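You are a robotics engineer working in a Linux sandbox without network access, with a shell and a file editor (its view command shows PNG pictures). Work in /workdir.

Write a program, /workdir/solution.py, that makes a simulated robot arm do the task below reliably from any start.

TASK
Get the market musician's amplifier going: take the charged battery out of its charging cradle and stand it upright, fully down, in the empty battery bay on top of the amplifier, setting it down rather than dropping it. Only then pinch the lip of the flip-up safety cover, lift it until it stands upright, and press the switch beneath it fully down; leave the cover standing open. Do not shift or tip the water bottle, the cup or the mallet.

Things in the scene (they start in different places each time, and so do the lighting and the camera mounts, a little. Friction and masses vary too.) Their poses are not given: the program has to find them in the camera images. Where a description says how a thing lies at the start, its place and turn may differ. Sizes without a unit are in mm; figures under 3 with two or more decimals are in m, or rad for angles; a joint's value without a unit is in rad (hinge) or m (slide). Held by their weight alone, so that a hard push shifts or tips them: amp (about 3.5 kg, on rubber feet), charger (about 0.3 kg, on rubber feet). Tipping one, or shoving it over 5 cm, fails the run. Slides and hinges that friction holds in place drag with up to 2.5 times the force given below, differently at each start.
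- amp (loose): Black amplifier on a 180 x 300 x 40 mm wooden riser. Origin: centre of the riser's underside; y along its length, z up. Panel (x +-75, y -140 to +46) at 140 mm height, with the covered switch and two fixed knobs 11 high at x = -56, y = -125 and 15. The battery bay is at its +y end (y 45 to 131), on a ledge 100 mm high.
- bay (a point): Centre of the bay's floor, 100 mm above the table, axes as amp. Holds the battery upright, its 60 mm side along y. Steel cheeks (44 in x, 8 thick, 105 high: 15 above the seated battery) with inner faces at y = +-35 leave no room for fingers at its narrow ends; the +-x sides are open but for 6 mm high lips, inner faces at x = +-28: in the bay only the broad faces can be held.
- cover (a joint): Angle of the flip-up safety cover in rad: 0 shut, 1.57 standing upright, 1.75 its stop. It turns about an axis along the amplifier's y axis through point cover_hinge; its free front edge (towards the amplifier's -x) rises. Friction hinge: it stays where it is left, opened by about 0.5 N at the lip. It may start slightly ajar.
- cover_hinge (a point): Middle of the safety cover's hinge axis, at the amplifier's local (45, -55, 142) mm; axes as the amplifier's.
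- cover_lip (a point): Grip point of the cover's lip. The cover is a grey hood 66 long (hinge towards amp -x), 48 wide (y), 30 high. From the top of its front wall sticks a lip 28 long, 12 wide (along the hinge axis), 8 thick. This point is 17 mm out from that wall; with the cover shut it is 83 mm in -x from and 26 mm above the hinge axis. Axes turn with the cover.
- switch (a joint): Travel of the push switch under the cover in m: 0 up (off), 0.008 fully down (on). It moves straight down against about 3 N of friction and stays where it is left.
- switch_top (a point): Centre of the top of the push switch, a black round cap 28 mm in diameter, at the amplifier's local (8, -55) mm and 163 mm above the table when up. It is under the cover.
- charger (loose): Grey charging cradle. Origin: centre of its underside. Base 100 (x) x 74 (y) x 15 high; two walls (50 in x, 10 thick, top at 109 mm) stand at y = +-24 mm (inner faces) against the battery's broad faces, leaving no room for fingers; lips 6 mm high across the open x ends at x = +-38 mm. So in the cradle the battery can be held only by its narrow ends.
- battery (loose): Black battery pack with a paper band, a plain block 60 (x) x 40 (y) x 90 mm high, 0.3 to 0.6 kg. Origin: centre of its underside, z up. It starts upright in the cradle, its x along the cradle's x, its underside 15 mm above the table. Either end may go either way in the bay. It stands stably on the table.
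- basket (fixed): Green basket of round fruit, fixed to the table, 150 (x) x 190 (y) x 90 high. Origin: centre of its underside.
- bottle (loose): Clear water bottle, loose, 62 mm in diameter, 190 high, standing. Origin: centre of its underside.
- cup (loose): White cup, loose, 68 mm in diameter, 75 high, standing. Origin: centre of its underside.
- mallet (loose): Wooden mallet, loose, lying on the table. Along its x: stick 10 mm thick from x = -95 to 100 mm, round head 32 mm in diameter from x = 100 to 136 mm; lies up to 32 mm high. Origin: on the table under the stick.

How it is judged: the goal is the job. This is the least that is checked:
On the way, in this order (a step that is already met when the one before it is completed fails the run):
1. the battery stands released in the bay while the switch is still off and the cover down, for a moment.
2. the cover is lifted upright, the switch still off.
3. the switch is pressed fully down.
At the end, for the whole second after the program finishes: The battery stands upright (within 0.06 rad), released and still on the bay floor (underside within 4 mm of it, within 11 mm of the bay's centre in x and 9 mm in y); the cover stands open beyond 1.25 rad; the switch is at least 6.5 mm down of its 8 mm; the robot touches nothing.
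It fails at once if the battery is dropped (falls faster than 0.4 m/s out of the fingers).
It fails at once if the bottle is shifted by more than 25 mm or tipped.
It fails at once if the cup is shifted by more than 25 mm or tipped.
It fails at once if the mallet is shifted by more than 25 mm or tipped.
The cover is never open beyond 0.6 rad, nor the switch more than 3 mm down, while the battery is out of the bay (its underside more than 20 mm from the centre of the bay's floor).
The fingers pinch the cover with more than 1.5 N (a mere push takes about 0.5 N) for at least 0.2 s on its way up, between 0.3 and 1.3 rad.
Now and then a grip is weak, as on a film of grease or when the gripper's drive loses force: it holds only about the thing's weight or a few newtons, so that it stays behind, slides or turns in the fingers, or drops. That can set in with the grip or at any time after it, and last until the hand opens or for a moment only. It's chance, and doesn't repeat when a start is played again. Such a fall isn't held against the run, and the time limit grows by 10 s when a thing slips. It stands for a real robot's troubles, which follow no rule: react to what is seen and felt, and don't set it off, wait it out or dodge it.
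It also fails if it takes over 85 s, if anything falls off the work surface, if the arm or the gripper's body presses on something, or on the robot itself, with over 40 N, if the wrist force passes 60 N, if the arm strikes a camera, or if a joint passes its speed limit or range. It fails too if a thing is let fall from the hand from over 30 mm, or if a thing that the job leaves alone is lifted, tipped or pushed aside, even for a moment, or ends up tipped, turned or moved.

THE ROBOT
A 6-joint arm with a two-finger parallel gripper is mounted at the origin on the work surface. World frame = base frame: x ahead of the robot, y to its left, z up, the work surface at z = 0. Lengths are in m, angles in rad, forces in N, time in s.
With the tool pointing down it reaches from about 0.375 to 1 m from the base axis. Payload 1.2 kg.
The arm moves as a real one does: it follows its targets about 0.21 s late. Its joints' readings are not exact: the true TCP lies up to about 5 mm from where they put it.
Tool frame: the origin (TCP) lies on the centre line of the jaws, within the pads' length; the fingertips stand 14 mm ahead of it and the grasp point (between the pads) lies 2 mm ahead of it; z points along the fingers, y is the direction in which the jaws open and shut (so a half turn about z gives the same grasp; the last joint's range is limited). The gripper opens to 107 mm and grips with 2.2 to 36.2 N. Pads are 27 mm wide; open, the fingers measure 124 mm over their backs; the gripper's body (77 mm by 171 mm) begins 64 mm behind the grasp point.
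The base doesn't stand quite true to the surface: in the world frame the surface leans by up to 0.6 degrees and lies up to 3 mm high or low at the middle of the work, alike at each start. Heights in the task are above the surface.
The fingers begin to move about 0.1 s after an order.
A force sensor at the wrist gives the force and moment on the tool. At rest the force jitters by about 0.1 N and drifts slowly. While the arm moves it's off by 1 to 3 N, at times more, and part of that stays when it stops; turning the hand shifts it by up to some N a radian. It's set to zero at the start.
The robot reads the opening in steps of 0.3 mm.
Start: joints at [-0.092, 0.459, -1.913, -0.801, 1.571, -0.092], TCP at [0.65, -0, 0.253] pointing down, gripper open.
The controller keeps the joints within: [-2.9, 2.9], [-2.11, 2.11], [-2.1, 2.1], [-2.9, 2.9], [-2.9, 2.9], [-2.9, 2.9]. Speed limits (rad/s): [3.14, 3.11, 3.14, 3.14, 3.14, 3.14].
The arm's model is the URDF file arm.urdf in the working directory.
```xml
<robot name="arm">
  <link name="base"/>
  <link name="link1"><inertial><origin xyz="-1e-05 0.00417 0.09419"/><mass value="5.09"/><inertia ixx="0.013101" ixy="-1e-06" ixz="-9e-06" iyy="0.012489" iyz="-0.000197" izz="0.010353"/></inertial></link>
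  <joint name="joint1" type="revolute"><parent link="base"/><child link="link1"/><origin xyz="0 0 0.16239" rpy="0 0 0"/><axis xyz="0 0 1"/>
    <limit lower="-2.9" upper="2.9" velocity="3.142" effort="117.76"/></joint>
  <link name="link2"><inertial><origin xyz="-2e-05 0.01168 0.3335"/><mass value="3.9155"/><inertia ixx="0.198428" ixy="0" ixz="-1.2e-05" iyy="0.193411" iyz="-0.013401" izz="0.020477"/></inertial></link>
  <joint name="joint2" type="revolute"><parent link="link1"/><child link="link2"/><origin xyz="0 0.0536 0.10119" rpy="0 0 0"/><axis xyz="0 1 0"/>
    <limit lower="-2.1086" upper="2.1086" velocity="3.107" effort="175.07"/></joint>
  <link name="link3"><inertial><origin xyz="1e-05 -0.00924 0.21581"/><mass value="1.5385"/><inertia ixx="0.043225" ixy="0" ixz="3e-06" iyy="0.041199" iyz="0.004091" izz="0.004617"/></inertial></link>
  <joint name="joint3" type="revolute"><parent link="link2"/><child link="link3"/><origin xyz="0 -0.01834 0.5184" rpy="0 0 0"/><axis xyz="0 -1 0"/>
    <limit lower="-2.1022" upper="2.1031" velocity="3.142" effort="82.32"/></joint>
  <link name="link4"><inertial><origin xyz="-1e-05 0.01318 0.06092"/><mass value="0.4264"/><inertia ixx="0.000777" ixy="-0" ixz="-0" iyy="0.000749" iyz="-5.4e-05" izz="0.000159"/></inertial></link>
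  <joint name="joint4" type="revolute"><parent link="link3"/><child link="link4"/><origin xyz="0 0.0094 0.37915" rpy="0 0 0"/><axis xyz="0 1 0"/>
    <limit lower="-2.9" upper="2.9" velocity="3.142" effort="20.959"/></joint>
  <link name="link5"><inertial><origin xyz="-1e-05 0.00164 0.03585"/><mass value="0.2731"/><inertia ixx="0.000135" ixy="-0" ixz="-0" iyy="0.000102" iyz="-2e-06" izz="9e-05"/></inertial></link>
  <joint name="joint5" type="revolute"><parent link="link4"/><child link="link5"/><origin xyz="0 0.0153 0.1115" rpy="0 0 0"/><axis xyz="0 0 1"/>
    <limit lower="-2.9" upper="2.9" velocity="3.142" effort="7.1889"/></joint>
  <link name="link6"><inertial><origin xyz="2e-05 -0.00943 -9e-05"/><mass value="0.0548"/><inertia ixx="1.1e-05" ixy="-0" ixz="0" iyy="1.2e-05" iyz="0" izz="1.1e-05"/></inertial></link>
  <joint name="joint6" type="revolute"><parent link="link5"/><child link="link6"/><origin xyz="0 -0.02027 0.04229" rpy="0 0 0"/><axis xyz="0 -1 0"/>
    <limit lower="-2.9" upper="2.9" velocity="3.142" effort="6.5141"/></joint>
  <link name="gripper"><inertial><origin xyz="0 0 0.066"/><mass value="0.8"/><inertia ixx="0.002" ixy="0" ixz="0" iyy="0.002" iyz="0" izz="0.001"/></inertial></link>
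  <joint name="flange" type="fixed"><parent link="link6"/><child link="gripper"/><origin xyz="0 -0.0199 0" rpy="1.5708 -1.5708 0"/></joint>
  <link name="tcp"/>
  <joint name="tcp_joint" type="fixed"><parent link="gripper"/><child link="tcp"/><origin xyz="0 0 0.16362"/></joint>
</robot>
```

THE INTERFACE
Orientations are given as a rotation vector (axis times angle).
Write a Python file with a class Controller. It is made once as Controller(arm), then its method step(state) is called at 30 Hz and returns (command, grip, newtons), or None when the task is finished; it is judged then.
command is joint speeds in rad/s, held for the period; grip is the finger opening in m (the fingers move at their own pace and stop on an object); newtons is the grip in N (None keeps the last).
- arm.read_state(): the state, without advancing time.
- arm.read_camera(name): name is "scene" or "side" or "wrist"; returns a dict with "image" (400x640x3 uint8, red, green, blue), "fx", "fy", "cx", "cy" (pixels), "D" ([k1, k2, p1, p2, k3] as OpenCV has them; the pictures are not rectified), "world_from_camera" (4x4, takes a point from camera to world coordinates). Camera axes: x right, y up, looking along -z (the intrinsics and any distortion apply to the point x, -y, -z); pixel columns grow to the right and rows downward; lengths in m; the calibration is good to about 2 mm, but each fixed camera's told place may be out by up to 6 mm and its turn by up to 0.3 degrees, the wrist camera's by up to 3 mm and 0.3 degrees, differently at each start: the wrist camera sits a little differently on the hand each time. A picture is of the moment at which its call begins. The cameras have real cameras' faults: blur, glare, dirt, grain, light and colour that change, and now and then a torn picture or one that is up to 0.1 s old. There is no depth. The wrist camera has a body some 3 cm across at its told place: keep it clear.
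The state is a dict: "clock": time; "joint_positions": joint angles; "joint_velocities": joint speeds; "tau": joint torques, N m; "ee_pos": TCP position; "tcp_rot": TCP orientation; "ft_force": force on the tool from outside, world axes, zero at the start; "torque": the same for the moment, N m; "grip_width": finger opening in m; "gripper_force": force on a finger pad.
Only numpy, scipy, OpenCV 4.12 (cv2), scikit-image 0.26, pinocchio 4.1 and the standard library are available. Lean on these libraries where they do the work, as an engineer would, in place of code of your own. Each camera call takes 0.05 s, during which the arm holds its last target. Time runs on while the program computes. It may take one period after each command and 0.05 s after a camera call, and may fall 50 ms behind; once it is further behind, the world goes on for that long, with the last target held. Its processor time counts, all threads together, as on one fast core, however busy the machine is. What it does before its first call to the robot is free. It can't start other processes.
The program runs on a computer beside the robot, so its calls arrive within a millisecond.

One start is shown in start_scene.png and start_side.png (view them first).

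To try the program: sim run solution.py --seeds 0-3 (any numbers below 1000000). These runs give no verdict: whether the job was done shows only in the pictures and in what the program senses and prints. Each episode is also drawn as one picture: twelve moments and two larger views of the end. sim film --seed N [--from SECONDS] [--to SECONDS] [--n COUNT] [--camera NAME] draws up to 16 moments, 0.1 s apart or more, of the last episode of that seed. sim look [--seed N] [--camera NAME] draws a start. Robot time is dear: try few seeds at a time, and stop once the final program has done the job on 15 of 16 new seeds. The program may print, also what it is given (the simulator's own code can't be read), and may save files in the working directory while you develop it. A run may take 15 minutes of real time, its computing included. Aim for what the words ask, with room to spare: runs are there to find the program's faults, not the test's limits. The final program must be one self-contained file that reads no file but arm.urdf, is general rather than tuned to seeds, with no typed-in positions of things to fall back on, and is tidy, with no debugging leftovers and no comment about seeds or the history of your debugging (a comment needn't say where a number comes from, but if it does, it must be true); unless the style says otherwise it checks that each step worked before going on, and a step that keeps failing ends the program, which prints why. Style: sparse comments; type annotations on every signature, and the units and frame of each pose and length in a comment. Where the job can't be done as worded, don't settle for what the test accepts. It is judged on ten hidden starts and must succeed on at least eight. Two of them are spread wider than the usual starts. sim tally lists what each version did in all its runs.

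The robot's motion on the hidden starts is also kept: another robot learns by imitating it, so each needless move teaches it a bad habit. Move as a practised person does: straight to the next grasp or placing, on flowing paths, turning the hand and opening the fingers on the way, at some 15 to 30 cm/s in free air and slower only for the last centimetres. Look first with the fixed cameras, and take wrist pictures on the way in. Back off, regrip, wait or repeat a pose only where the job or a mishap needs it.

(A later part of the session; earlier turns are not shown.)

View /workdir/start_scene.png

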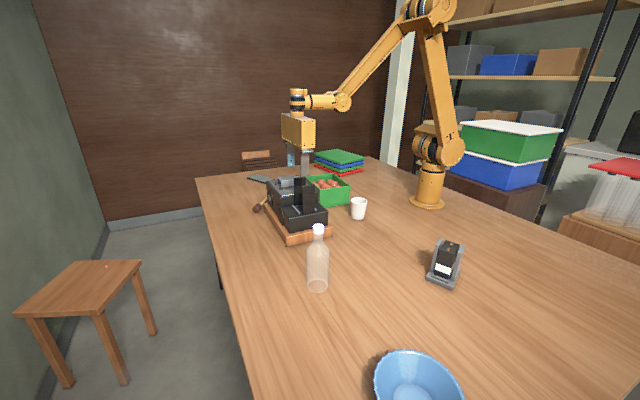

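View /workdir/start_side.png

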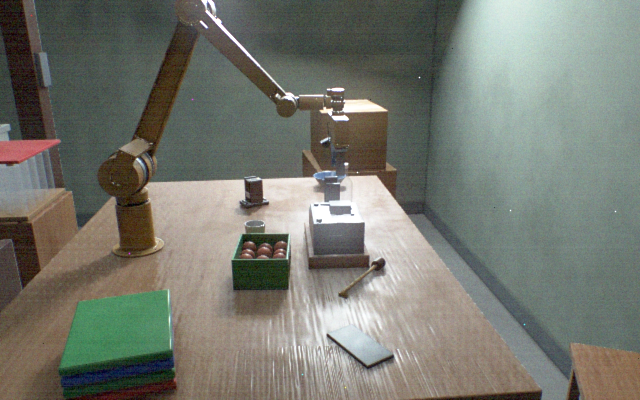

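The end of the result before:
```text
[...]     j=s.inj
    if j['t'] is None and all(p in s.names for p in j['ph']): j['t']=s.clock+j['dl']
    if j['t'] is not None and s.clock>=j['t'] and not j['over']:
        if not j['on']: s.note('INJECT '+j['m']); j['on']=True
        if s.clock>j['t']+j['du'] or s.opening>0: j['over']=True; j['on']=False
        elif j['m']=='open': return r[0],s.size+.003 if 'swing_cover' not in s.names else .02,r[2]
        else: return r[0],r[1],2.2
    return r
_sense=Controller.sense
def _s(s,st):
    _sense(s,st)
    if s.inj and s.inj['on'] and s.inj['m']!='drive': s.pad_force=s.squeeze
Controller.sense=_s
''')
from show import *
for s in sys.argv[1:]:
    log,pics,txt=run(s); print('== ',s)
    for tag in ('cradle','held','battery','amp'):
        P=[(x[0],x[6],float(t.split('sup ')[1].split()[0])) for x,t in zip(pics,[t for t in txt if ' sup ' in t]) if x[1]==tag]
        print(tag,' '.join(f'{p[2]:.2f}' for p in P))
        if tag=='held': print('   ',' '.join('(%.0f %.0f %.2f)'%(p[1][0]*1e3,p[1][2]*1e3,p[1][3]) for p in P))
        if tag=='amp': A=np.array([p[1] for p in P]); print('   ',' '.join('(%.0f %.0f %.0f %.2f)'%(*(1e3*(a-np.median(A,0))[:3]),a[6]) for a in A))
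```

```bash
cd /workdir; sed -n 198,380p task.txt
```

```bash
cd /workdir; cat vis.py cam.txt
```

```text
    def try_next_cradle(self) -> None:
        if not self.survey.cradles:
            raise GiveUp("the cradle with the battery wasn't found")
        x, y, yaw = self.survey.cradles.pop(0)
        self.cradle = Track([x, y, self.amp.params[2] / 2, yaw, 0, 0, 0],
                            (0.01, 0.01, 0.004, 0.1, 0.003, 0.0015, 0.03), 0.28)
        self.in_cradle = True

    def look_at_amp(self, view: View, battery: Parts, cover: tuple[float, float] | None = None) -> Fit:
        """Refine the amp's pose, and search for the cover in a range of angles (rad) if one is given."""
        view.blockers += battery
        level = self.amp.params * (1, 1, 1, 1, 0, 0, 1)
        guesses = [level] if self.amp.steady(0.002) else [level, search_near(view, amp_model, level, 0.01, 0)]
        if cover and (clear := search_cover(view, guesses[-1], *cover)):
            guesses[-1] = clear[0]
        return self.amp.update(view, amp_model, guesses)

    def look_at_cradle(self) -> None:
        """Refine the cradle's pose; until it is sure, search widely and try it a quarter turn round too."""
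        view, guesses = self.picture()[0], [self.cradle.params]
        if not self.cradle.steady(0.004):
            guesses += [search_near(view, cradle_model, self.cradle.params + (0, 0, 0, turn, 0, 0, 0), 0.036, 0.24)
                        for turn in (0, np.pi / 2)]
        self.cradle.update(view, cradle_model, guesses)

    def look_at_battery(self) -> None:
        view, _ = self.picture()
        view.blockers += self.fixtures()
        self.battery.update(view, battery_model, [self.battery.params,
                                                  search_near(view, battery_model, self.battery.params, 0.01, 0.08)])

    def in_hand(self, params: Array) -> Array:
        """The battery's pose in the grip frame. params: x, y, z (m) and pitch (rad) off the intended."""
        return frame(*params[:3], 0, params[3]) @ np.linalg.inv(self.hold)

    def look_at_held(self) -> tuple[View, Parts]:
        view, tool = self.picture()
        grip = self.style.grip(tool)

        def model(params: Array) -> Parts:
            return [(BATTERY, grip @ self.in_hand(params))]

        small = view.halved()
        small.blockers = view.blockers + self.fixtures()
        shifts = MM * np.array(list(itertools.product(np.arange(-12, 13, 2), [0], np.arange(-34, 15, 2))))
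        edges, pitches = small.edge_field(1.2), self.held.params[3] + np.arange(-0.24, 0.25, 0.08)
        scores = np.array([edge_scores(small, edges, model([0, 0, 0, pitch]), shifts @ grip[:3, :3].T) for pitch in pitches])
        k, i = np.unravel_index(scores.argmax(), scores.shape)
        self.held.update(small, model, [self.held.params, np.r_[shifts[i], pitches[k]]], margin=0.07)
        return view, model(self.held.params)

    # ---- planning

    def effort(self, style: Style, grip: Array) -> float:
        tool = style.tool(grip)
        turn = self.kinematics.solve(tool, style.folded)[5] - self.motion.lead[5]
        tilt = max(abs(style.lean), np.arccos(np.clip(-tool[2, 2], -1, 1)))
        return 1.5 * tilt + 0.1 * abs(turn) + 1.2 * (style.folded != self.folded)

    def easiest(self, options: list[Style], grips: Sequence[Array], what: str) -> Style:
        for style in sorted(options, key=lambda option: self.effort(option, grips[0])):
            if self.kinematics.reaches([style.tool(grip) for grip in grips], style.folded):
                return style
        raise GiveUp(f"{what} is out of reach")

    def bay_tool(self) -> Array:
        """The tool pose (world frame, m) that seats the battery with the wrist camera over the panel."""
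        return self.amp_pose @ BAY @ frame(yaw=-np.pi / 2) @ BY_FACES @ DOWN

    def bay_folds(self) -> list[bool]:
        tools = [self.bay_tool(), raised(self.bay_tool(), 0.045)]
        return [fold for fold in (False, True) if self.kinematics.reaches(tools, fold, 0.025)]

    def battery_grip(self, hold: Array) -> Array:
        """The grip frame (world frame, m) on the resting battery, with the fingertips off the table."""
        grip = self.battery_pose @ hold
        return raised(grip, max(0.028 + self.cradle.params[2] - grip[2, 3], 0))

    def room(self, tools: Sequence[Array], mind_cradle: bool = True) -> float:
        points = np.vstack([apply(tool, HAND_POINTS) for tool in tools])
        return self.survey.clearance(points, self.cradle.params if mind_cradle else None)

    def choose_grip(self) -> None:
        """Choose how to pick up the battery where it rests, and the wrist's fold at the bay."""
        plans, folds = [], self.bay_folds()
        for hold in [BY_ENDS] if self.in_cradle else [BY_ENDS, BY_FACES]:
            grip = self.battery_grip(hold)
            for style in styles((False, True), 1.15) if abs(grip[2, 1]) < 0.2 else []:
                tools = [style.tool(grip), style.tool(grip, 0.06), style.tool(raised(grip, 0.13))]
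                lowest = apply(style.tool(BY_FACES), HAND_POINTS)[:, 2].min()
                if tools[0][2, 2] > -0.6 or lowest < 0.04 or not self.kinematics.reaches(tools, style.folded, 0.05):
                    continue
                room = self.room(tools, not self.in_cradle)
                cost = self.effort(style, grip) + 100 * max(0.035 - room, 0)
                for fold in folds if room > 0 else []:
                    turn = self.kinematics.solve(tools[0], fold)[5] - self.kinematics.solve(self.bay_tool(), fold)[5]
                    plans.append((cost + 2.0 * (style.folded != fold) + 0.05 * abs(turn), hold, style, fold))
        if not plans:
            raise GiveUp("no grip reaches both the battery and the bay")
        _, self.hold, self.style, self.bay_folded = min(plans, key=lambda plan: plan[0])

    def choose_spot(self) -> Array:
        """Where to stand the battery for the change of grip: its pose in the world frame, m."""
        grip, reaches = self.style.grip(self.tool), self.kinematics.reaches
        heading = np.arctan2(-grip[0, 1], grip[1, 1]) - np.arctan2(grip[1, 3], grip[0, 3])
        for turn in (0, 0.8, -0.8, 1.6, -1.6, np.pi):
            def grip_at(x: float, y: float) -> Array:
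                return frame(x, y, self.cradle.params[2] + HOLD, np.arctan2(y, x) + heading + turn)

            def workable(radius: float) -> bool:
                setting, taking = self.style.tool(grip_at(radius, 0)), frame(radius, 0, HOLD, np.pi / 2) @ DOWN
                return (reaches([setting, raised(setting, 0.14)], self.style.folded)
                        and reaches([taking, raised(taking, 0.13)], self.bay_folded))

            if radii := list(filter(workable, np.arange(0.42, 0.8, 0.005))):
                spots = self.survey.free_spots(self.cradle.params, grip[:2, 3], min(radii), max(radii))
                spot = next((s for s in spots if self.room([self.style.tool(grip_at(*s))]) > 0.025), spots[0])
                return grip_at(*spot) @ np.linalg.inv(self.hold)
        raise GiveUp("there is no place within reach to change the grip")

    def ready_for_bay(self) -> bool:
        """Whether the battery stands where its broad faces can be taken from straight above."""
        if self.in_cradle or self.battery_pose[2, 2] < 0.95:
            return False
        tools = [self.battery_grip(BY_FACES) @ frame(yaw=turn) @ DOWN for turn in (0, np.pi)]
        in_bay = np.linalg.norm((self.battery_pose - self.amp_pose @ BAY)[:3, 3]) < 0.04
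        return in_bay or any(self.kinematics.reaches([tool, raised(tool, 0.15)], self.bay_folded)
                             and self.room([tool]) > 0.008 for tool in tools)

    # ---- the battery

    def install_battery(self) -> Steps:
        for _ in range(5):
            try:
                if self.ready_for_bay():
                    yield from self.take_by_faces(from_above=True)
                else:
                    yield from self.fetch()
                    yield from self.stand_on_table()
                    yield from self.take_by_faces(from_above=False)
                yield from self.seat_in_bay()
            except Slip as slip:
                print(f"At {self.clock:.1f} s {slip}; looking for it.")
                yield from self.find_battery()
            if self.seated():
                return
        raise GiveUp("the battery couldn't be brought into the bay in five tries")

    def seated(self) -> bool:
        pose = np.linalg.inv(self.amp_pose @ BAY) @ self.battery_pose
        return (np.abs(pose[:3, 3]) < (0.010, 0.008, 0.007)).all() and pose[2, 2] > np.cos(0.07)

    def approach(self, grasp: Callable[[float], Array], watch: Watch) -> Steps:
        """Bring the open hand to just short of a grasp, over the other things if it comes from afar."""
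        self.opening = OPEN
        if self.style.folded != self.folded or np.linalg.norm((self.lead - grasp(0.0))[:2, 3]) > 0.03:
            yield from self.hop(lambda: grasp(0.10), self.style.folded, lambda: TRAVEL, (0.03, 0.05), watch)
        yield from self.slide(lambda: grasp(0.06), NEAR, watch)

    def close_on_battery(self, grasp: Callable[[], Array], watch: Watch) -> Steps:
        yield from self.slide(grasp, NEAR, watch)
        yield from self.settle(0.007, watch)
        self.size = 0.06 if self.hold is BY_ENDS else 0.04
        if not (yield from self.pinch(FIRM, self.size)):
            raise Slip("the fingers didn't close firmly on the battery")
        offset = np.linalg.inv(self.style.grip(self.tool)) @ self.battery_pose @ self.hold
        self.held = Track([offset[0, 3], 0, offset[2, 3], 0], (0.004, 0.001, 0.004, 0.03), 0.33)
        self.held.fits += [self.held.params] * 2

    def fetch(self) -> Steps:
        """Pick the battery out of the cradle, or up from where it fell."""
        def grasp(back: float = 0.0) -> Array:
            return self.style.tool(self.battery_grip(self.hold), back)

        def watch() -> None:
            if self.due() and self.distance(grasp()) > 0.035 and (arrived or self.distance(grasp(0.06), 2) < 0.05):
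                self.look_at_cradle() if self.in_cradle else self.look_at_battery()

        for _ in range(4):
            track = self.cradle if self.in_cradle else self.battery
            self.choose_grip()
            planned, arrived = grasp(), False
            yield from self.approach(grasp, watch)
```

```text
from __future__ import annotations

import itertools
from collections import deque
from collections.abc import Callable, Generator, Sequence
from dataclasses import dataclass
from pathlib import Path
from typing import Any

import cv2
import numpy as np
import pinocchio as pin
from scipy import ndimage
from scipy.spatial.transform import Rotation

cv2.setNumThreads(1)
Array = np.ndarray
MM = 1e-3


# ---------------------------------------------------------------- geometry

def frame(x: float = 0, y: float = 0, z: float = 0, yaw: float = 0,
          pitch: float = 0, roll: float = 0) -> Array:
    """4x4 transform: a shift (m), then turns (rad) about z, the new y and the new x."""
    out = np.eye(4)
    out[:3, :3] = pin.rpy.rpyToMatrix(float(roll), float(pitch), float(yaw))
    out[:3, 3] = x, y, z
    return out


def apply(pose: Array, points: Array | Sequence[float]) -> Array:
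    return np.asarray(points) @ pose[:3, :3].T + pose[:3, 3]


def nearest_turn(yaw: float, reference: float, period: float = np.pi) -> float:
    return yaw + period * round((reference - yaw) / period)


class Shape:
    """Edge samples and opaque boxes in a thing's own frame, in m.

    Built from boxes (x0, x1, y0, y1, z0, z1) and lines (x0, y0, z0, x1, y1, z1) in mm.
    """

    def __init__(self, boxes: Sequence[Sequence[float]] = (),
                 lines: Sequence[Sequence[float]] = (), spacing: float = 6.0) -> None:
        spans = np.sort(np.reshape(boxes, (-1, 3, 2)).astype(float), axis=2)
        segments = list(np.reshape(lines, (-1, 2, 3)))
        for span in spans:
            corners = np.array(list(itertools.product(*span)))
            segments += [corners[[a, a + bit]] for bit in (1, 2, 4) for a in range(8) if not a & bit]
        points, tangents = [], []
        for start, end in segments:
            length = np.linalg.norm(end - start)
            count = round(length / spacing)
            points += [start + (end - start) * (i + 0.5) / count for i in range(count)]
            tangents += [(end - start) / length] * count
        self.points = np.reshape(points, (-1, 3)) * MM
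        self.tangents = np.reshape(tangents, (-1, 3))
        self.low, self.high = (spans[..., 0] + 0.3) * MM, (spans[..., 1] - 0.3) * MM

    def hides(self, eye: Array, points: Array) -> Array:
        """Which points lie behind a box as seen from the eye (both in the shape's frame, m)."""
        inverse = 1 / (points - eye + 1e-12).T[:, None]
        a, b = (self.low - eye).T[..., None] * inverse, (self.high - eye).T[..., None] * inverse
        enter, leave = np.minimum(a, b).max(0), np.maximum(a, b).min(0)
        return ((enter < leave) & (enter < 1) & (leave > 0)).any(0)


Parts = list[tuple[Shape, Array]]  # shapes, each with its pose in the world frame
Model = Callable[[Array], Parts]


def outline(x0: float, x1: float, y0: float, y1: float, z: float) -> list[tuple[float, ...]]:
    """The four sides of a level rectangle, in mm."""
    return [(x0, y0, z, x1, y0, z), (x0, y1, z, x1, y1, z), (x0, y0, z, x0, y1, z), (x1, y0, z, x1, y1, z)]


def samples(parts: Parts) -> tuple[Array, Array]:
    """Edge points (world frame, m) and their directions."""
    return (np.vstack([apply(pose, shape.points) for shape, pose in parts]),
            np.vstack([shape.tangents @ pose[:3, :3].T for shape, pose in parts]))


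def turned(profile: Sequence[tuple[float, float]], rings: Sequence[tuple[float, float, float]]) -> Shape:
    """A round thing seen from its +x: side profile (radius, z) and rings (radius, z, arc); mm, rad."""
    lines = [(0, side * r0, z0, 0, side * r1, z1)
             for side in (1, -1) for (r0, z0), (r1, z1) in itertools.pairwise(profile)]
    for radius, z, arc in rings:
        angles = np.linspace(-arc / 2, arc / 2, round(radius * arc / 9) + 1)
        lines += [a + b for a, b in itertools.pairwise((radius * np.cos(t), radius * np.sin(t), z) for t in angles)]
    return Shape(lines=lines, spacing=9)


def finger_edges(width: float) -> Shape:
    """Edges of the fingers and pads that the wrist camera sees, in the tool frame; width in m."""
    pad, inner, back = width / MM / 2 + np.array([0, 3.3, 8.6])
    lines = np.array([(12.7, inner, 14, 12.7, back, 14), (12.7, back, 14, 12.7, back + 1.7, -50),
                      (12.7, inner, 12, 12.7, inner, -50), (12.6, pad, 11.7, -12.6, pad, 11.7),
                      (-12.6, pad, 11.7, -12.6, pad, -33), (12, inner, -33, -12.6, inner, -33.5)])
    return Shape(lines=np.vstack([lines, lines * (1, -1, 1, 1, -1, 1)]), spacing=2)


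def hand_bulk(width: float) -> Shape:
    """Boxes round the fingers and the gripper's body, in the tool frame; width in m."""
    pad = width / MM / 2
    fingers = [(-15, 15, side * (pad - 1), side * (pad + 12), -70, 16) for side in (1, -1)]
    slides = [(-15, 15, side * (pad + 2), side * (pad + 38), -80, -57) for side in (1, -1)]
    return Shape(fingers + slides + [(-40, 24, -90, 90, -150, -80)], spacing=np.inf)


# Shapes in each thing's own frame, in mm. The cover's origin is the middle of its hinge.
AMP_BOXES = [(-74.3, 74.3, -139, 134, 40, 100), (-74.3, 74.3, -139, 45.2, 100, 140),
             (-22, 22, 45, 53, 100, 205), (-22, 22, 123, 131, 100, 205)]
AMP_PLATE = outline(-65, 65, -135.5, 37.1, 140.5)
AMP = Shape(AMP_BOXES + [(28, 33.8, 53, 123, 100, 106), (-33.8, -28, 53, 123, 100, 106)], AMP_PLATE, spacing=8)
AMP_FROM_AFAR = Shape(AMP_BOXES + [(-90, 90, -150, 150, 2, 40)], AMP_PLATE, spacing=24)
COVER = Shape([(-66, -2, -23.7, 23.7, 0, 29.7), (-94, -66, -5.8, 5.8, 22, 29.7)], spacing=4)
CRADLE_BOXES = [(-50, 50, -37, 37, 3, 15), (-25, 25, 24, 34, 15, 109), (-25, 25, -34, -24, 15, 109)]
CRADLE = Shape(CRADLE_BOXES)
LOADED_CRADLE = Shape(CRADLE_BOXES + [(-30, 30, -20, 20, 15, 105)], spacing=7)
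LOADED_CRADLE_FROM_AFAR = Shape(CRADLE_BOXES + [(-30, 30, -20, 20, 15, 105)], spacing=16)
BATTERY = Shape([(-29.7, 29.7, -19.7, 19.7, 0, 90)],
                outline(12, 24, -4, 4, 90.6) + outline(-24, -12, -4, 4, 90.6)  # contacts
                + outline(-30.5, 30.5, -20.5, 20.5, 18) + outline(-30.5, 30.5, -20.5, 20.5, 38), spacing=3)  # band
BATTERY_FROM_AFAR = Shape([(-30, 30, -20, 20, 0, 90)], spacing=10)
BOTTLE = turned([(31, 0), (31, 118), (13, 148), (13, 174), (15, 174), (15, 190)],
                [(31, 1, 2 * np.pi), (15, 190, 2 * np.pi), (15, 175, np.pi)])
CUP = turned([(27, 0), (34, 75)], [(27, 0, np.pi), (34, 75, 2 * np.pi)])

BAY = frame(0, 0.088, 0.100)  # centre of the bay's floor in the amp's frame, m
HINGE = frame(0.045, -0.055, 0.142)  # in the amp's frame, m
SWITCH = np.array([0.008, -0.055, 0.163])  # top of the raised switch in the amp's frame, m


def amp_model(params: Array) -> Parts:
    """params: x, y, z (world frame, m), yaw, pitch, roll and the cover's angle (rad)."""
    pose = frame(*params[:6])
    return [(AMP, pose), (COVER, pose @ HINGE @ frame(pitch=params[6]))]


def cradle_model(params: Array) -> Parts:
    """params: x, y, z (world frame, m), yaw; then the battery's x, y (cradle frame, m) and yaw."""
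    pose = frame(*params[:4])
    return [(CRADLE, pose), (BATTERY, pose @ frame(*params[4:6], 0.015, params[6]))]


def battery_model(params: Array) -> Parts:
    """params: x, y, z of the underside's centre (world frame, m), yaw, pitch and roll (rad)."""
    return [(BATTERY, frame(*params))]



# ---------------------------------------------------------------- vision

class View:
    """A rectified picture with its projection from the world frame."""

    def __init__(self, image: Array, intrinsics: Array, pose: Array, blockers: Parts) -> None:
        """pose: world from camera (m), with x right, y down and z ahead."""
        self.image, self.intrinsics, self.pose, self.blockers = image, intrinsics, pose, blockers
        self.eye = pose[:3, 3]
        self.matrix = intrinsics @ np.linalg.inv(pose)[:3]

    def project(self, points: Array) -> Array:
        rays = points @ self.matrix[:, :3].T + self.matrix[:, 3]
        return rays[..., :2] / np.maximum(rays[..., 2:], 1e-3)

    def sees(self, points: Array, parts: Parts) -> Array:
        pixels = self.project(points)
        seen = ((pixels > 4) & (pixels < np.array(self.image.shape[1::-1]) - 5)).all(1)
        for shape, pose in parts + self.blockers:
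            local = np.linalg.inv(pose)
            seen[seen] = ~shape.hides(apply(local, self.eye), apply(local, points[seen]))
        return seen

    def directions(self, points: Array, tangents: Array) -> Array:
        along = self.project(points + MM * tangents) - self.project(points)
        return along / (np.linalg.norm(along, axis=1, keepdims=True) + 1e-9)

    def halved(self) -> View:
        return View(cv2.pyrDown(self.image), np.diag([0.5, 0.5, 1]) @ self.intrinsics, self.pose, self.blockers)

    def edge_field(self, blur: float) -> Array:
        """Per pixel, (cos, sin) of twice the gradient's angle, times a saturating edge strength."""
        smooth = cv2.GaussianBlur(self.image, (0, 0), 0.7)
        gx, gy = (cv2.Sobel(smooth, -1, dx, 1 - dx, scale=0.125) for dx in (1, 0))
        xx, yy, xy = (cv2.transform(a * b, np.ones((1, 3))) for a, b in ((gx, gx), (gy, gy), (gx, gy)))
        energy = xx + yy
        scale = energy + 0.7 * cv2.blur(energy, (7, 7)) + 3 * np.median(energy[::4, ::4]) + 1e-5
        edges = cv2.GaussianBlur(cv2.merge([(xx - yy) / scale, 2 * xy / scale]), (0, 0), blur)
        return edges - cv2.blur(edges, (11, 11))


def edge_scores(view: View, edges: Array, parts: Parts, shifts: Array) -> Array:
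    """How well the parts' edges match the picture after each shift (world frame, m)."""
    centre = shifts.mean(0)
    parts = [(shape, frame(*centre) @ pose) for shape, pose in parts]
    points, tangents = samples(parts)
    seen = view.sees(points, parts)
    if seen.sum() < 8:
        return np.zeros(len(shifts))
    along = view.project(points[seen] + MM * tangents[seen]) - view.project(points[seen])
    length = np.linalg.norm(along, axis=1) + 1e-9
    tx, ty = along.T / length
    expected = np.stack([ty * ty - tx * tx, -2 * tx * ty], 1) * length[:, None] / np.sqrt(length.sum())
    share = np.repeat(tx * tx, 2)
    weights = (expected.reshape(-1, 1) * np.stack([share, 1 - share], 1)).astype(np.float32)
    base = (view.matrix[:, :3] @ points[seen].T + view.matrix[:, 3:]).astype(np.float32)
    moved = (view.matrix[:, :3] @ (shifts - centre).T).astype(np.float32)
    u, v, depth = moved[:, :, None] + base[:, None, :]
    found = cv2.remap(edges, u / depth, v / depth, cv2.INTER_NEAREST)
    level, upright = (found.reshape(len(shifts), -1) @ weights).clip(0).T
    return 2 * np.sqrt(level * upright)  # a long straight edge alone scores nothing


def score_map(view: View, edges: Array, place: Callable[[float], Parts],
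              xs: Array, ys: Array, yaws: Array, tile: int) -> Array:
    """Edge scores, indexed [yaw, x, y], for a thing standing on the table (world frame, m)."""
    scores = np.zeros((len(yaws), len(xs), len(ys)), np.float32)
    grid = np.stack(np.meshgrid(xs, ys, [0.0], indexing="ij"), -1)[:, :, 0]
    for i, j in itertools.product(range(0, len(xs), tile), range(0, len(ys), tile)):
        shifts = grid[i:i + tile, j:j + tile]
        for k, yaw in enumerate(yaws):
            found = edge_scores(view, edges, place(yaw), shifts.reshape(-1, 3))
            scores[k, i:i + tile, j:j + tile] = found.reshape(shifts.shape[:2])
    return scores


def edge_offsets(view: View, pixels: Array, along: Array, reach: int) -> tuple[Array, Array]:
    """Offsets (px) and strengths of the best few image edges across each model edge sample."""
    normal = along[:, ::-1] * (-1, 1)
    across = np.arange(-reach - 2, reach + 3)
    spots = (pixels[:, None, None] + normal[:, None, None] * across[None, None, :, None]
             + along[:, None, None] * np.linspace(-3, 3, 5)[None, :, None, None]).astype(np.float32)
    strips = cv2.remap(view.image, spots.reshape(len(pixels), -1, 2), None, cv2.INTER_LINEAR,
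                       borderMode=cv2.BORDER_REPLICATE)
    profile = strips.reshape(len(pixels), 5, -1, 3).mean(1)
    slope = np.linalg.norm(profile[:, 2:] - profile[:, :-2], axis=2)
    left, mid, right = slope[:, :-2], slope[:, 1:-1], slope[:, 2:]
    offsets = across[2:-2] + 0.5 * (left - right) / np.minimum(left - 2 * mid + right, -1e-6)
    peaks = np.where((mid >= left) & (mid > right), mid, 0)
    best = np.argsort(-peaks, axis=1)[:, :4]
    floor = 2.5 * np.median(slope) + 0.3 * slope.max(1, keepdims=True) + 0.005
    peaks = np.take_along_axis(peaks, best, 1) ** 2
    return np.take_along_axis(offsets, best, 1).clip(-reach, reach), peaks / (peaks + floor ** 2)


def crowding(pixels: Array, along: Array) -> Array:
    """For each edge sample, how many samples lie on the same short stretch of the picture."""
    pixels, along = pixels.astype(np.float32), along.astype(np.float32)
    lengthwise, across = (np.abs(axis @ pixels.T - (axis * pixels).sum(1, keepdims=True))
                          for axis in (along, along[:, ::-1] * np.float32([-1, 1])))
    return ((1 - lengthwise / 12).clip(0) * (across < 2.5)).sum(1, keepdims=True)


@dataclass
class Fit:
    params: Array
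    support: float  # mean strength of the image edges found on the model's edges, 0 to 1
    count: int  # edge samples in view


def fit(views: Sequence[View], model: Model, guess: Array, prior: Sequence[float],
        reaches: Sequence[int] = (8, 4)) -> Fit:
    """Pull a model onto the edges in the pictures; prior: each parameter's standard deviation."""
    params, stiffness = np.array(guess, float), np.diag(1 / np.square(prior))
    for reach in reaches:
        parts = model(params)
        points, tangents = samples(parts)
        nudged = np.array([samples(model(params + 1e-4 * unit))[0] for unit in np.eye(len(params))])
        rows = []
        for view in views:
            seen = view.sees(points, parts)
            if seen.sum() >= 8:
                pixels, along = view.project(points[seen]), view.directions(points[seen], tangents[seen])
                moves = (view.project(nudged[:, seen]) - pixels) / 1e-4
                jacobian = (moves * along[:, ::-1] * (-1, 1)).sum(2).T
                rows.append((jacobian, 1 / crowding(pixels, along), *edge_offsets(view, pixels, along, reach)))
        if not rows:
            return Fit(params, 0.0, 0)
        jacobian, shares, offsets, strengths = (np.vstack(column) for column in zip(*rows))
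        step = np.zeros(len(params))
        for sigma in np.geomspace(reach / 2, max(0.8, reach / 6), 10):
            likely = strengths * np.exp(-0.5 * ((offsets - (jacobian @ step)[:, None]) / sigma) ** 2)
            weights = shares * likely / (likely.sum(1, keepdims=True) + 0.25) / 3
            hessian = jacobian.T @ (jacobian * weights.sum(1)[:, None]) + stiffness
            step = np.linalg.solve(hessian, jacobian.T @ (weights * offsets).sum(1) + stiffness @ (guess - params))
        params += step
    return Fit(params, np.average(likely.max(1), weights=shares[:, 0]), len(likely))
< truncated lines 292-305 >
...h in fits]
        best = np.argmax(np.r_[ratings[0] + margin, ratings[1:]])
        found = fits[best]
        if ratings[best] > self.least:
            if abs(found.params[3] - self.params[3]) > 0.6:
                self.fits.clear()
            self.fits.append(found.params)
            self.params = np.median(self.fits[-3:], axis=0) if len(self.fits) > 2 else found.params
        return found

    def steady(self, tolerance: float) -> bool:
        """Whether the last fit agrees (m) with one of the two before it."""
        return any(np.linalg.norm((other - self.fits[-1])[:2]) < tolerance for other in self.fits[-3:-1])


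def search_near(view: View, model: Model, guess: Array, span: float, turn: float) -> Array:
    """The best level shift (within span, m) and turn (within turn, rad) of a model's first guess."""
    small = view.halved().halved() if span > 0.02 else view.halved()
    steps = np.linspace(-span, span, 21)
    yaws = guess[3] + 0.08 * np.arange(-round(turn / 0.08), round(turn / 0.08) + 1)
    scores = score_map(small, small.edge_field(1.0), lambda yaw: model(np.r_[guess[:3], yaw, guess[4:]]),
                       steps, steps, yaws, len(steps))
    k, i, j = np.unravel_index(scores.argmax(), scores.shape)
    return np.r_[guess[:2] + steps[[i, j]], guess[2], yaws[k], guess[4:]]


def search_cover(view: View, amp: Array, low: float, high: float) -> list[Array]:
    """The amp's parameters with the cover at the angle (rad) that shows clearly, if one does."""
    small = view.halved()
    edges, guesses = small.edge_field(0.8), [np.r_[amp[:6], angle] for angle in np.arange(low, high, 0.035)]
    scores = [edge_scores(small, edges, amp_model(guess)[1:], np.zeros((1, 3)))[0] for guess in guesses]
    return [guesses[np.argmax(scores)]] if max(scores) > 1.1 else []


def search_table(view: View, centre: Array) -> list[Array]:
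    """Likely parameters of a battery that stands or lies around a point of the table (world frame, m)."""
    small = view.halved()
    edges, steps, yaws = small.edge_field(1.3), np.arange(-0.22, 0.22, 0.004), np.arange(16) * np.pi / 16
    xs, ys, guesses = centre[0] + steps, centre[1] + steps, []
    for height, pitch, roll in ((0.045, 0, 0), (0.02, 0, np.pi / 2), (0.03, np.pi / 2, 0)):
        def lying(yaw: float) -> Array:
            return frame(0, 0, centre[2] + height, yaw, pitch, roll) @ frame(z=-0.045)

        scores = score_map(small, edges, lambda yaw: [(BATTERY_FROM_AFAR, lying(yaw))], xs, ys, yaws, 28)
        for _ in range(4):
            k, i, j = np.unravel_index(scores.argmax(), scores.shape)
            scores[:, max(i - 4, 0):i + 5, max(j - 4, 0):j + 5] = 0
            guesses += [np.r_[lying(yaw)[:3, 3] + (xs[i], ys[j], 0), yaw, pitch, roll]
                        for yaw in (yaws[k], yaws[k] + np.pi)]
    return guesses


def battery_likeness(view: View, pose: Array) -> float:
    """From 0 to 1, how well the gold contacts and the pale band show on a battery at a world pose."""
    def colours(points: list[tuple[float, float, float]]) -> Array:
        points = apply(pose, MM * np.array(points))
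        columns, rows = view.project(points[view.sees(points, [(BATTERY, pose)])]).round().astype(int).T
        return np.log(view.image[rows, columns] + 0.02)

    ring = [(x, y) for x in (-20, -10, 0, 10, 20) for y in (-20.5, 20.5)]
    ring += [(x, y) for x in (-30.5, 30.5) for y in (-12, -4, 4, 12)]
    band, casing = (colours([(x, y, z) for x, y in ring for z in heights]) @ (0, 0.5, 0.5)
                    for heights in ((23, 33), (10, 47, 60)))
    contacts, top = (colours([(x, y, 90.5) for x in (-22, -18, -14, 14, 18, 22) for y in ys]) @ (1, 0, -1)
                     for ys in ((-2, 2), (-10, 10)))
    cues = [((mark - np.percentile(ground, 70)) / 0.1).clip(0, 1)
            for mark, ground in ((band, casing), (contacts, top)) if min(len(mark), len(ground)) > 2]
    return np.concatenate(cues).mean() if cues else 0.0


def rating(view: View, model: Model, found: Fit) -> float:
    """A fit's support, with a bonus if a battery in it looks like one."""
    if found.count < 50:
        return 0.0
    return found.support + sum(0.2 * battery_likeness(view, pose) for shape, pose in model(found.params) if shape is BATTERY)


def silhouette(view: View, parts: Parts) -> Array:
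    mask = np.zeros(view.image.shape[:2], np.uint8)
    return cv2.fillConvexPoly(mask, cv2.convexHull(view.project(samples(parts)[0]).round().astype(np.int32)), 1)


def box_distance(points: Array, pose: Array, half_sizes: tuple[float, float]) -> Array:
    """Level distance (m) from world points (x, y) to a rectangle centred on the pose."""
    local = (points - pose[:2, 3]) @ pose[:2, :2]
    return np.linalg.norm((np.abs(local) - half_sizes).clip(0), axis=-1)


class Survey:
    """The table as the fixed cameras show it. Places are in the world frame, in m and rad."""

    def __init__(self, views: list[View]) -> None:
        self.views = views
        self.xs, self.ys = np.arange(0.27, 0.87, 0.005), np.arange(-0.6, 0.6, 0.005)
        self.grid = np.stack(np.meshgrid(self.xs, self.ys, indexing="ij"), -1)
        self.edges = [view.edge_field(0.7) for view in views]
        self.amp = self.find_amp()
        for view in views:
            view.blockers = [(AMP_FROM_AFAR, frame(*self.amp))]
        self.vacant = box_distance(self.grid, frame(*self.amp), (0.09, 0.15)) > 0.025
        self.bottle, self.cup = self.find_round(BOTTLE), self.find_round(CUP)
        self.cradles, self.clutter = self.find_cradles(), self.find_clutter()

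    def find_amp(self) -> Array:
        xs, ys, yaws = self.xs[24::2], self.ys[50:-50:2], np.arange(-1.2, 1.25, 0.12)
        scores = [score_map(view, view.edge_field(1.5), lambda yaw: [(AMP_FROM_AFAR, frame(yaw=yaw))],
                            xs, ys, yaws, 35) for view in self.views]
        total = sum(ndimage.maximum_filter(score, (1, 3, 3)) + score for score in scores)
        k, i, j = np.unravel_index(total.argmax(), total.shape)
        return fit(self.views, lambda p: [(AMP, frame(*p))], np.array([xs[i], ys[j], 0, yaws[k]]),
                   (0.02, 0.02, 0.003, 0.1), (4, 3)).params

    def merge(self, scores: list[Array]) -> Array:
        """Join the two cameras' score maps, allowing for the errors in their told places."""
        loose = [0.7 * ndimage.maximum_filter(score, (1, 7, 5)) for score in scores]
        return np.maximum(np.hypot(scores[0], loose[1]), np.hypot(loose[0], scores[1])) * self.vacant

    def find_round(self, shape: Shape) -> Array:
        """Find a round thing and fade its edges, so that it isn't taken for something else."""
        def facing(view: View, place: Array) -> float:
            return np.arctan2(*(view.eye[:2] - place)[::-1])

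        scores = np.zeros((len(self.views), 1, *self.vacant.shape), np.float32)
        for i, j in itertools.product(range(0, len(self.xs), 30), range(0, len(self.ys), 30)):
            xs, ys = self.xs[i:i + 30], self.ys[j:j + 30]
            for view, edges, score in zip(self.views, self.edges, scores):
                score[:, i:i + 30, j:j + 30] = score_map(view, edges, lambda yaw: [(shape, frame(yaw=yaw))],
                                                         xs, ys, [facing(view, (xs.mean(), ys.mean()))], 30)
        place = self.grid.reshape(-1, 2)[self.merge(list(scores)).argmax()]
        for view, edges in zip(self.views, self.edges):
            mask = silhouette(view, [(shape, frame(*place, 0, facing(view, place)))])
            edges[cv2.dilate(mask, np.ones((7, 7))) > 0] *= 0.4
        return place

    def find_cradles(self) -> list[Array]:
        """Likely places (x, y, yaw) of the loaded cradle, the best first."""
        yaws = np.arange(-6, 6) * np.pi / 12
        total = self.merge([score_map(view, edges, lambda yaw: [(LOADED_CRADLE_FROM_AFAR, frame(yaw=yaw))],
                                      self.xs, self.ys, yaws, 40) for view, edges in zip(self.views, self.edges)])
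        rated = []
        for _ in range(10):
            k, i, j = np.unravel_index(total.argmax(), total.shape)
            total[:, np.linalg.norm(self.grid - self.grid[i, j], axis=2) < 0.03] = 0
            rated.append(self.rate_cradle(np.r_[self.grid[i, j], yaws[k]]))
        places = []
        for _, place in sorted(rated, key=lambda pair: -pair[0]):
            if all(np.linalg.norm(place[:2] - other[:2]) > 0.08 for other in places):
                places.append(place)
        # From afar the cradle looks much the same after a quarter turn.
        turns = [self.rate_cradle(places[0] + (0, 0, turn)) for turn in (0, -0.15, 0.15, 1.42, 1.57, 1.72)]
        return [max(turns, key=lambda pair: pair[0])[1], *places[1:3]]

    def rate_cradle(self, guess: Array) -> tuple[float, Array]:
        ratings = [self.rate_cradle_in(view, edges, guess) for view, edges in zip(self.views, self.edges)]
        return sum(score for score, _ in ratings), max(ratings, key=lambda pair: pair[0])[1]

    def rate_cradle_in(self, view: View, edges: Array, guess: Array) -> tuple[float, Array]:
        """Refine a guess and rate it by its edges and by how much less red it is than the table."""
        def model(params: Array) -> Parts:
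            return [(LOADED_CRADLE, frame(*params[:2], 0, params[2]))]

        place = fit([view], model, guess, (0.015, 0.015, 0.2), (4, 2)).params
        parts = model(place)
        mask, free = silhouette(view, parts), silhouette(view, view.blockers) == 0
        red = view.image[..., 0]
        inside, around = red[(mask > 0) & free], red[(cv2.dilate(mask, np.ones((9, 9))) > mask) & free]
        if min(inside.size, around.size) < 20:
            return 0.0, place
        darker = np.log((np.median(around) + 0.01) / (np.median(inside) + 0.01)).clip(-0.15, 0.15)
        score = edge_scores(view, edges, parts, np.zeros((1, 3)))[0] + 3 * darker - 0.9
        return score * np.sqrt(inside.size / mask.sum()), place

    def find_clutter(self) -> Array:
        """For each place, how unlike bare table its surroundings look to the cameras."""
        points = np.dstack([self.grid, np.zeros(self.vacant.shape)])
        discs = [cv2.getStructuringElement(cv2.MORPH_ELLIPSE, (size, size)) for size in (23, 29, 37)]
        maps = []
        for view in self.views:
            picture = cv2.remap(view.image, view.project(points).astype(np.float32), None, cv2.INTER_LINEAR)
            picture = cv2.GaussianBlur(picture, (0, 0), 0.8)
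            table = cv2.medianBlur((255 * picture).astype(np.uint8), 61) / 255
            odd = np.log((picture + 0.02) / (table + 0.02))
            odd = np.abs(odd.mean(2)) + 4 * odd.std(2)
            maps.append(np.mean([cv2.dilate(cv2.blur(odd, (2, 2)), disc) for disc in discs], axis=0))
        nearer = (self.grid[..., 1] * self.views[0].eye[1] < 0).astype(int)
        return 0.5 * np.choose(nearer, maps) + 0.5 * np.min(maps, axis=0)

    def free_spots(self, cradle: Array, start: Array, nearest: float, farthest: float) -> Array:
        """Places (x, y) with room to turn the hand, between two distances from the base axis; best first."""
        def distance(place: Array) -> Array:
            return np.linalg.norm(self.grid - place[:2], axis=2)

        amp, reach = frame(*self.amp), distance(np.zeros(2))
        room = np.min([box_distance(self.grid, amp, (0.09, 0.15)) - 0.11, distance(self.bottle) - 0.17,
                       distance(self.cup) - 0.13, distance(cradle) - 0.125], axis=0)
        way = distance(start) + 0.5 * distance((amp @ BAY)[:2, 3])
        cost = way + self.clutter - 20 * room.clip(None, 0) - room.clip(0, 0.02)
        cost[(reach < nearest) | (reach > farthest)] = np.inf
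        return self.grid[::2, ::2].reshape(-1, 2)[cost[::2, ::2].argsort(None)[:300]]

    def clearance(self, points: Array, cradle: Array | None = None) -> float:
        """The least distance (m) from world points to the bottle, the cup, the amp and a given cradle."""
        flat, z, amp = points[:, :2], points[:, 2], frame(*self.amp)
        things = [(np.linalg.norm(flat - self.bottle, axis=1) - 0.031, 0.19),
                  (np.linalg.norm(flat - self.cup, axis=1) - 0.034, 0.075),
                  (box_distance(flat, amp, (0.09, 0.15)), 0.04), (box_distance(flat, amp, (0.075, 0.14)), 0.14),
                  (box_distance(flat, amp @ BAY, (0.022, 0.043)), 0.205)]
        if cradle is not None:
            things += [(box_distance(flat, frame(*cradle[:4]), (0.025, 0.034)), 0.109),
                       (box_distance(flat, frame(*cradle[:4]), (0.05, 0.037)), 0.021)]
        return min(np.hypot(gap.clip(0), (z - top).clip(0)).min() for gap, top in things)


class Cameras:
    """Rectified pictures, with the wrist camera's place corrected from where it sees the fingers."""

    def __init__(self, arm: Any) -> None:
        self.arm = arm
        self.maps: dict[str, tuple[Array, Array]] = {}
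        self.mount = np.eye(4)  # the wrist camera's told pose in the tool frame, m
        self.mount_error = np.zeros(3)  # tool frame, m

    def read(self, name: str, count: int = 1) -> View:
        shots = [self.arm.read_camera(name) for _ in range(count)]
        shot = shots[0]
        intrinsics = np.array([[shot["fx"], 0, shot["cx"]], [0, shot["fy"], shot["cy"]], [0, 0, 1]])
        if name not in self.maps:
            self.maps[name] = cv2.initUndistortRectifyMap(intrinsics, np.array(shot["D"]), None, intrinsics,
                                                          shot["image"].shape[1::-1], cv2.CV_32FC1)
        image = np.median([s["image"] for s in shots], axis=0) if count > 1 else shot["image"]
        image = cv2.remap(cv2.sqrt(image.astype(np.float32) / 255), *self.maps[name], cv2.INTER_LINEAR,
                          borderMode=cv2.BORDER_REPLICATE)
        return View(image, intrinsics, shot["world_from_camera"] @ np.diag([1, -1, -1, 1]), [])

    def calibrate(self, tool: Array, width: float) -> None:
        """tool: the resting hand's pose in the world frame; width: its opening; m."""
        view, fingers = self.read("wrist", 3), finger_edges(width)
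        self.mount = np.linalg.inv(tool) @ view.pose
        shifts = np.array(list(itertools.product(np.arange(-5, 5.1, 0.7) * MM, repeat=3)))
        scores = edge_scores(view, view.edge_field(1.0), [(fingers, tool)], shifts @ tool[:3, :3].T)
        found = fit([view], lambda p: [(fingers, tool @ frame(*p))], shifts[scores.argmax()], (0.003,) * 3, (4, 2))
        if found.support > 0.12:
            self.mount_error = found.params

    def wrist(self, width: float) -> tuple[View, Array]:
        """A wrist picture and the tool's pose (world frame, m) when it was taken."""
        told = self.read("wrist")
        tool = told.pose @ np.linalg.inv(self.mount)
        pose = tool @ frame(*-self.mount_error) @ self.mount
        return View(told.image, told.intrinsics, pose, [(hand_bulk(width), tool)]), tool
```

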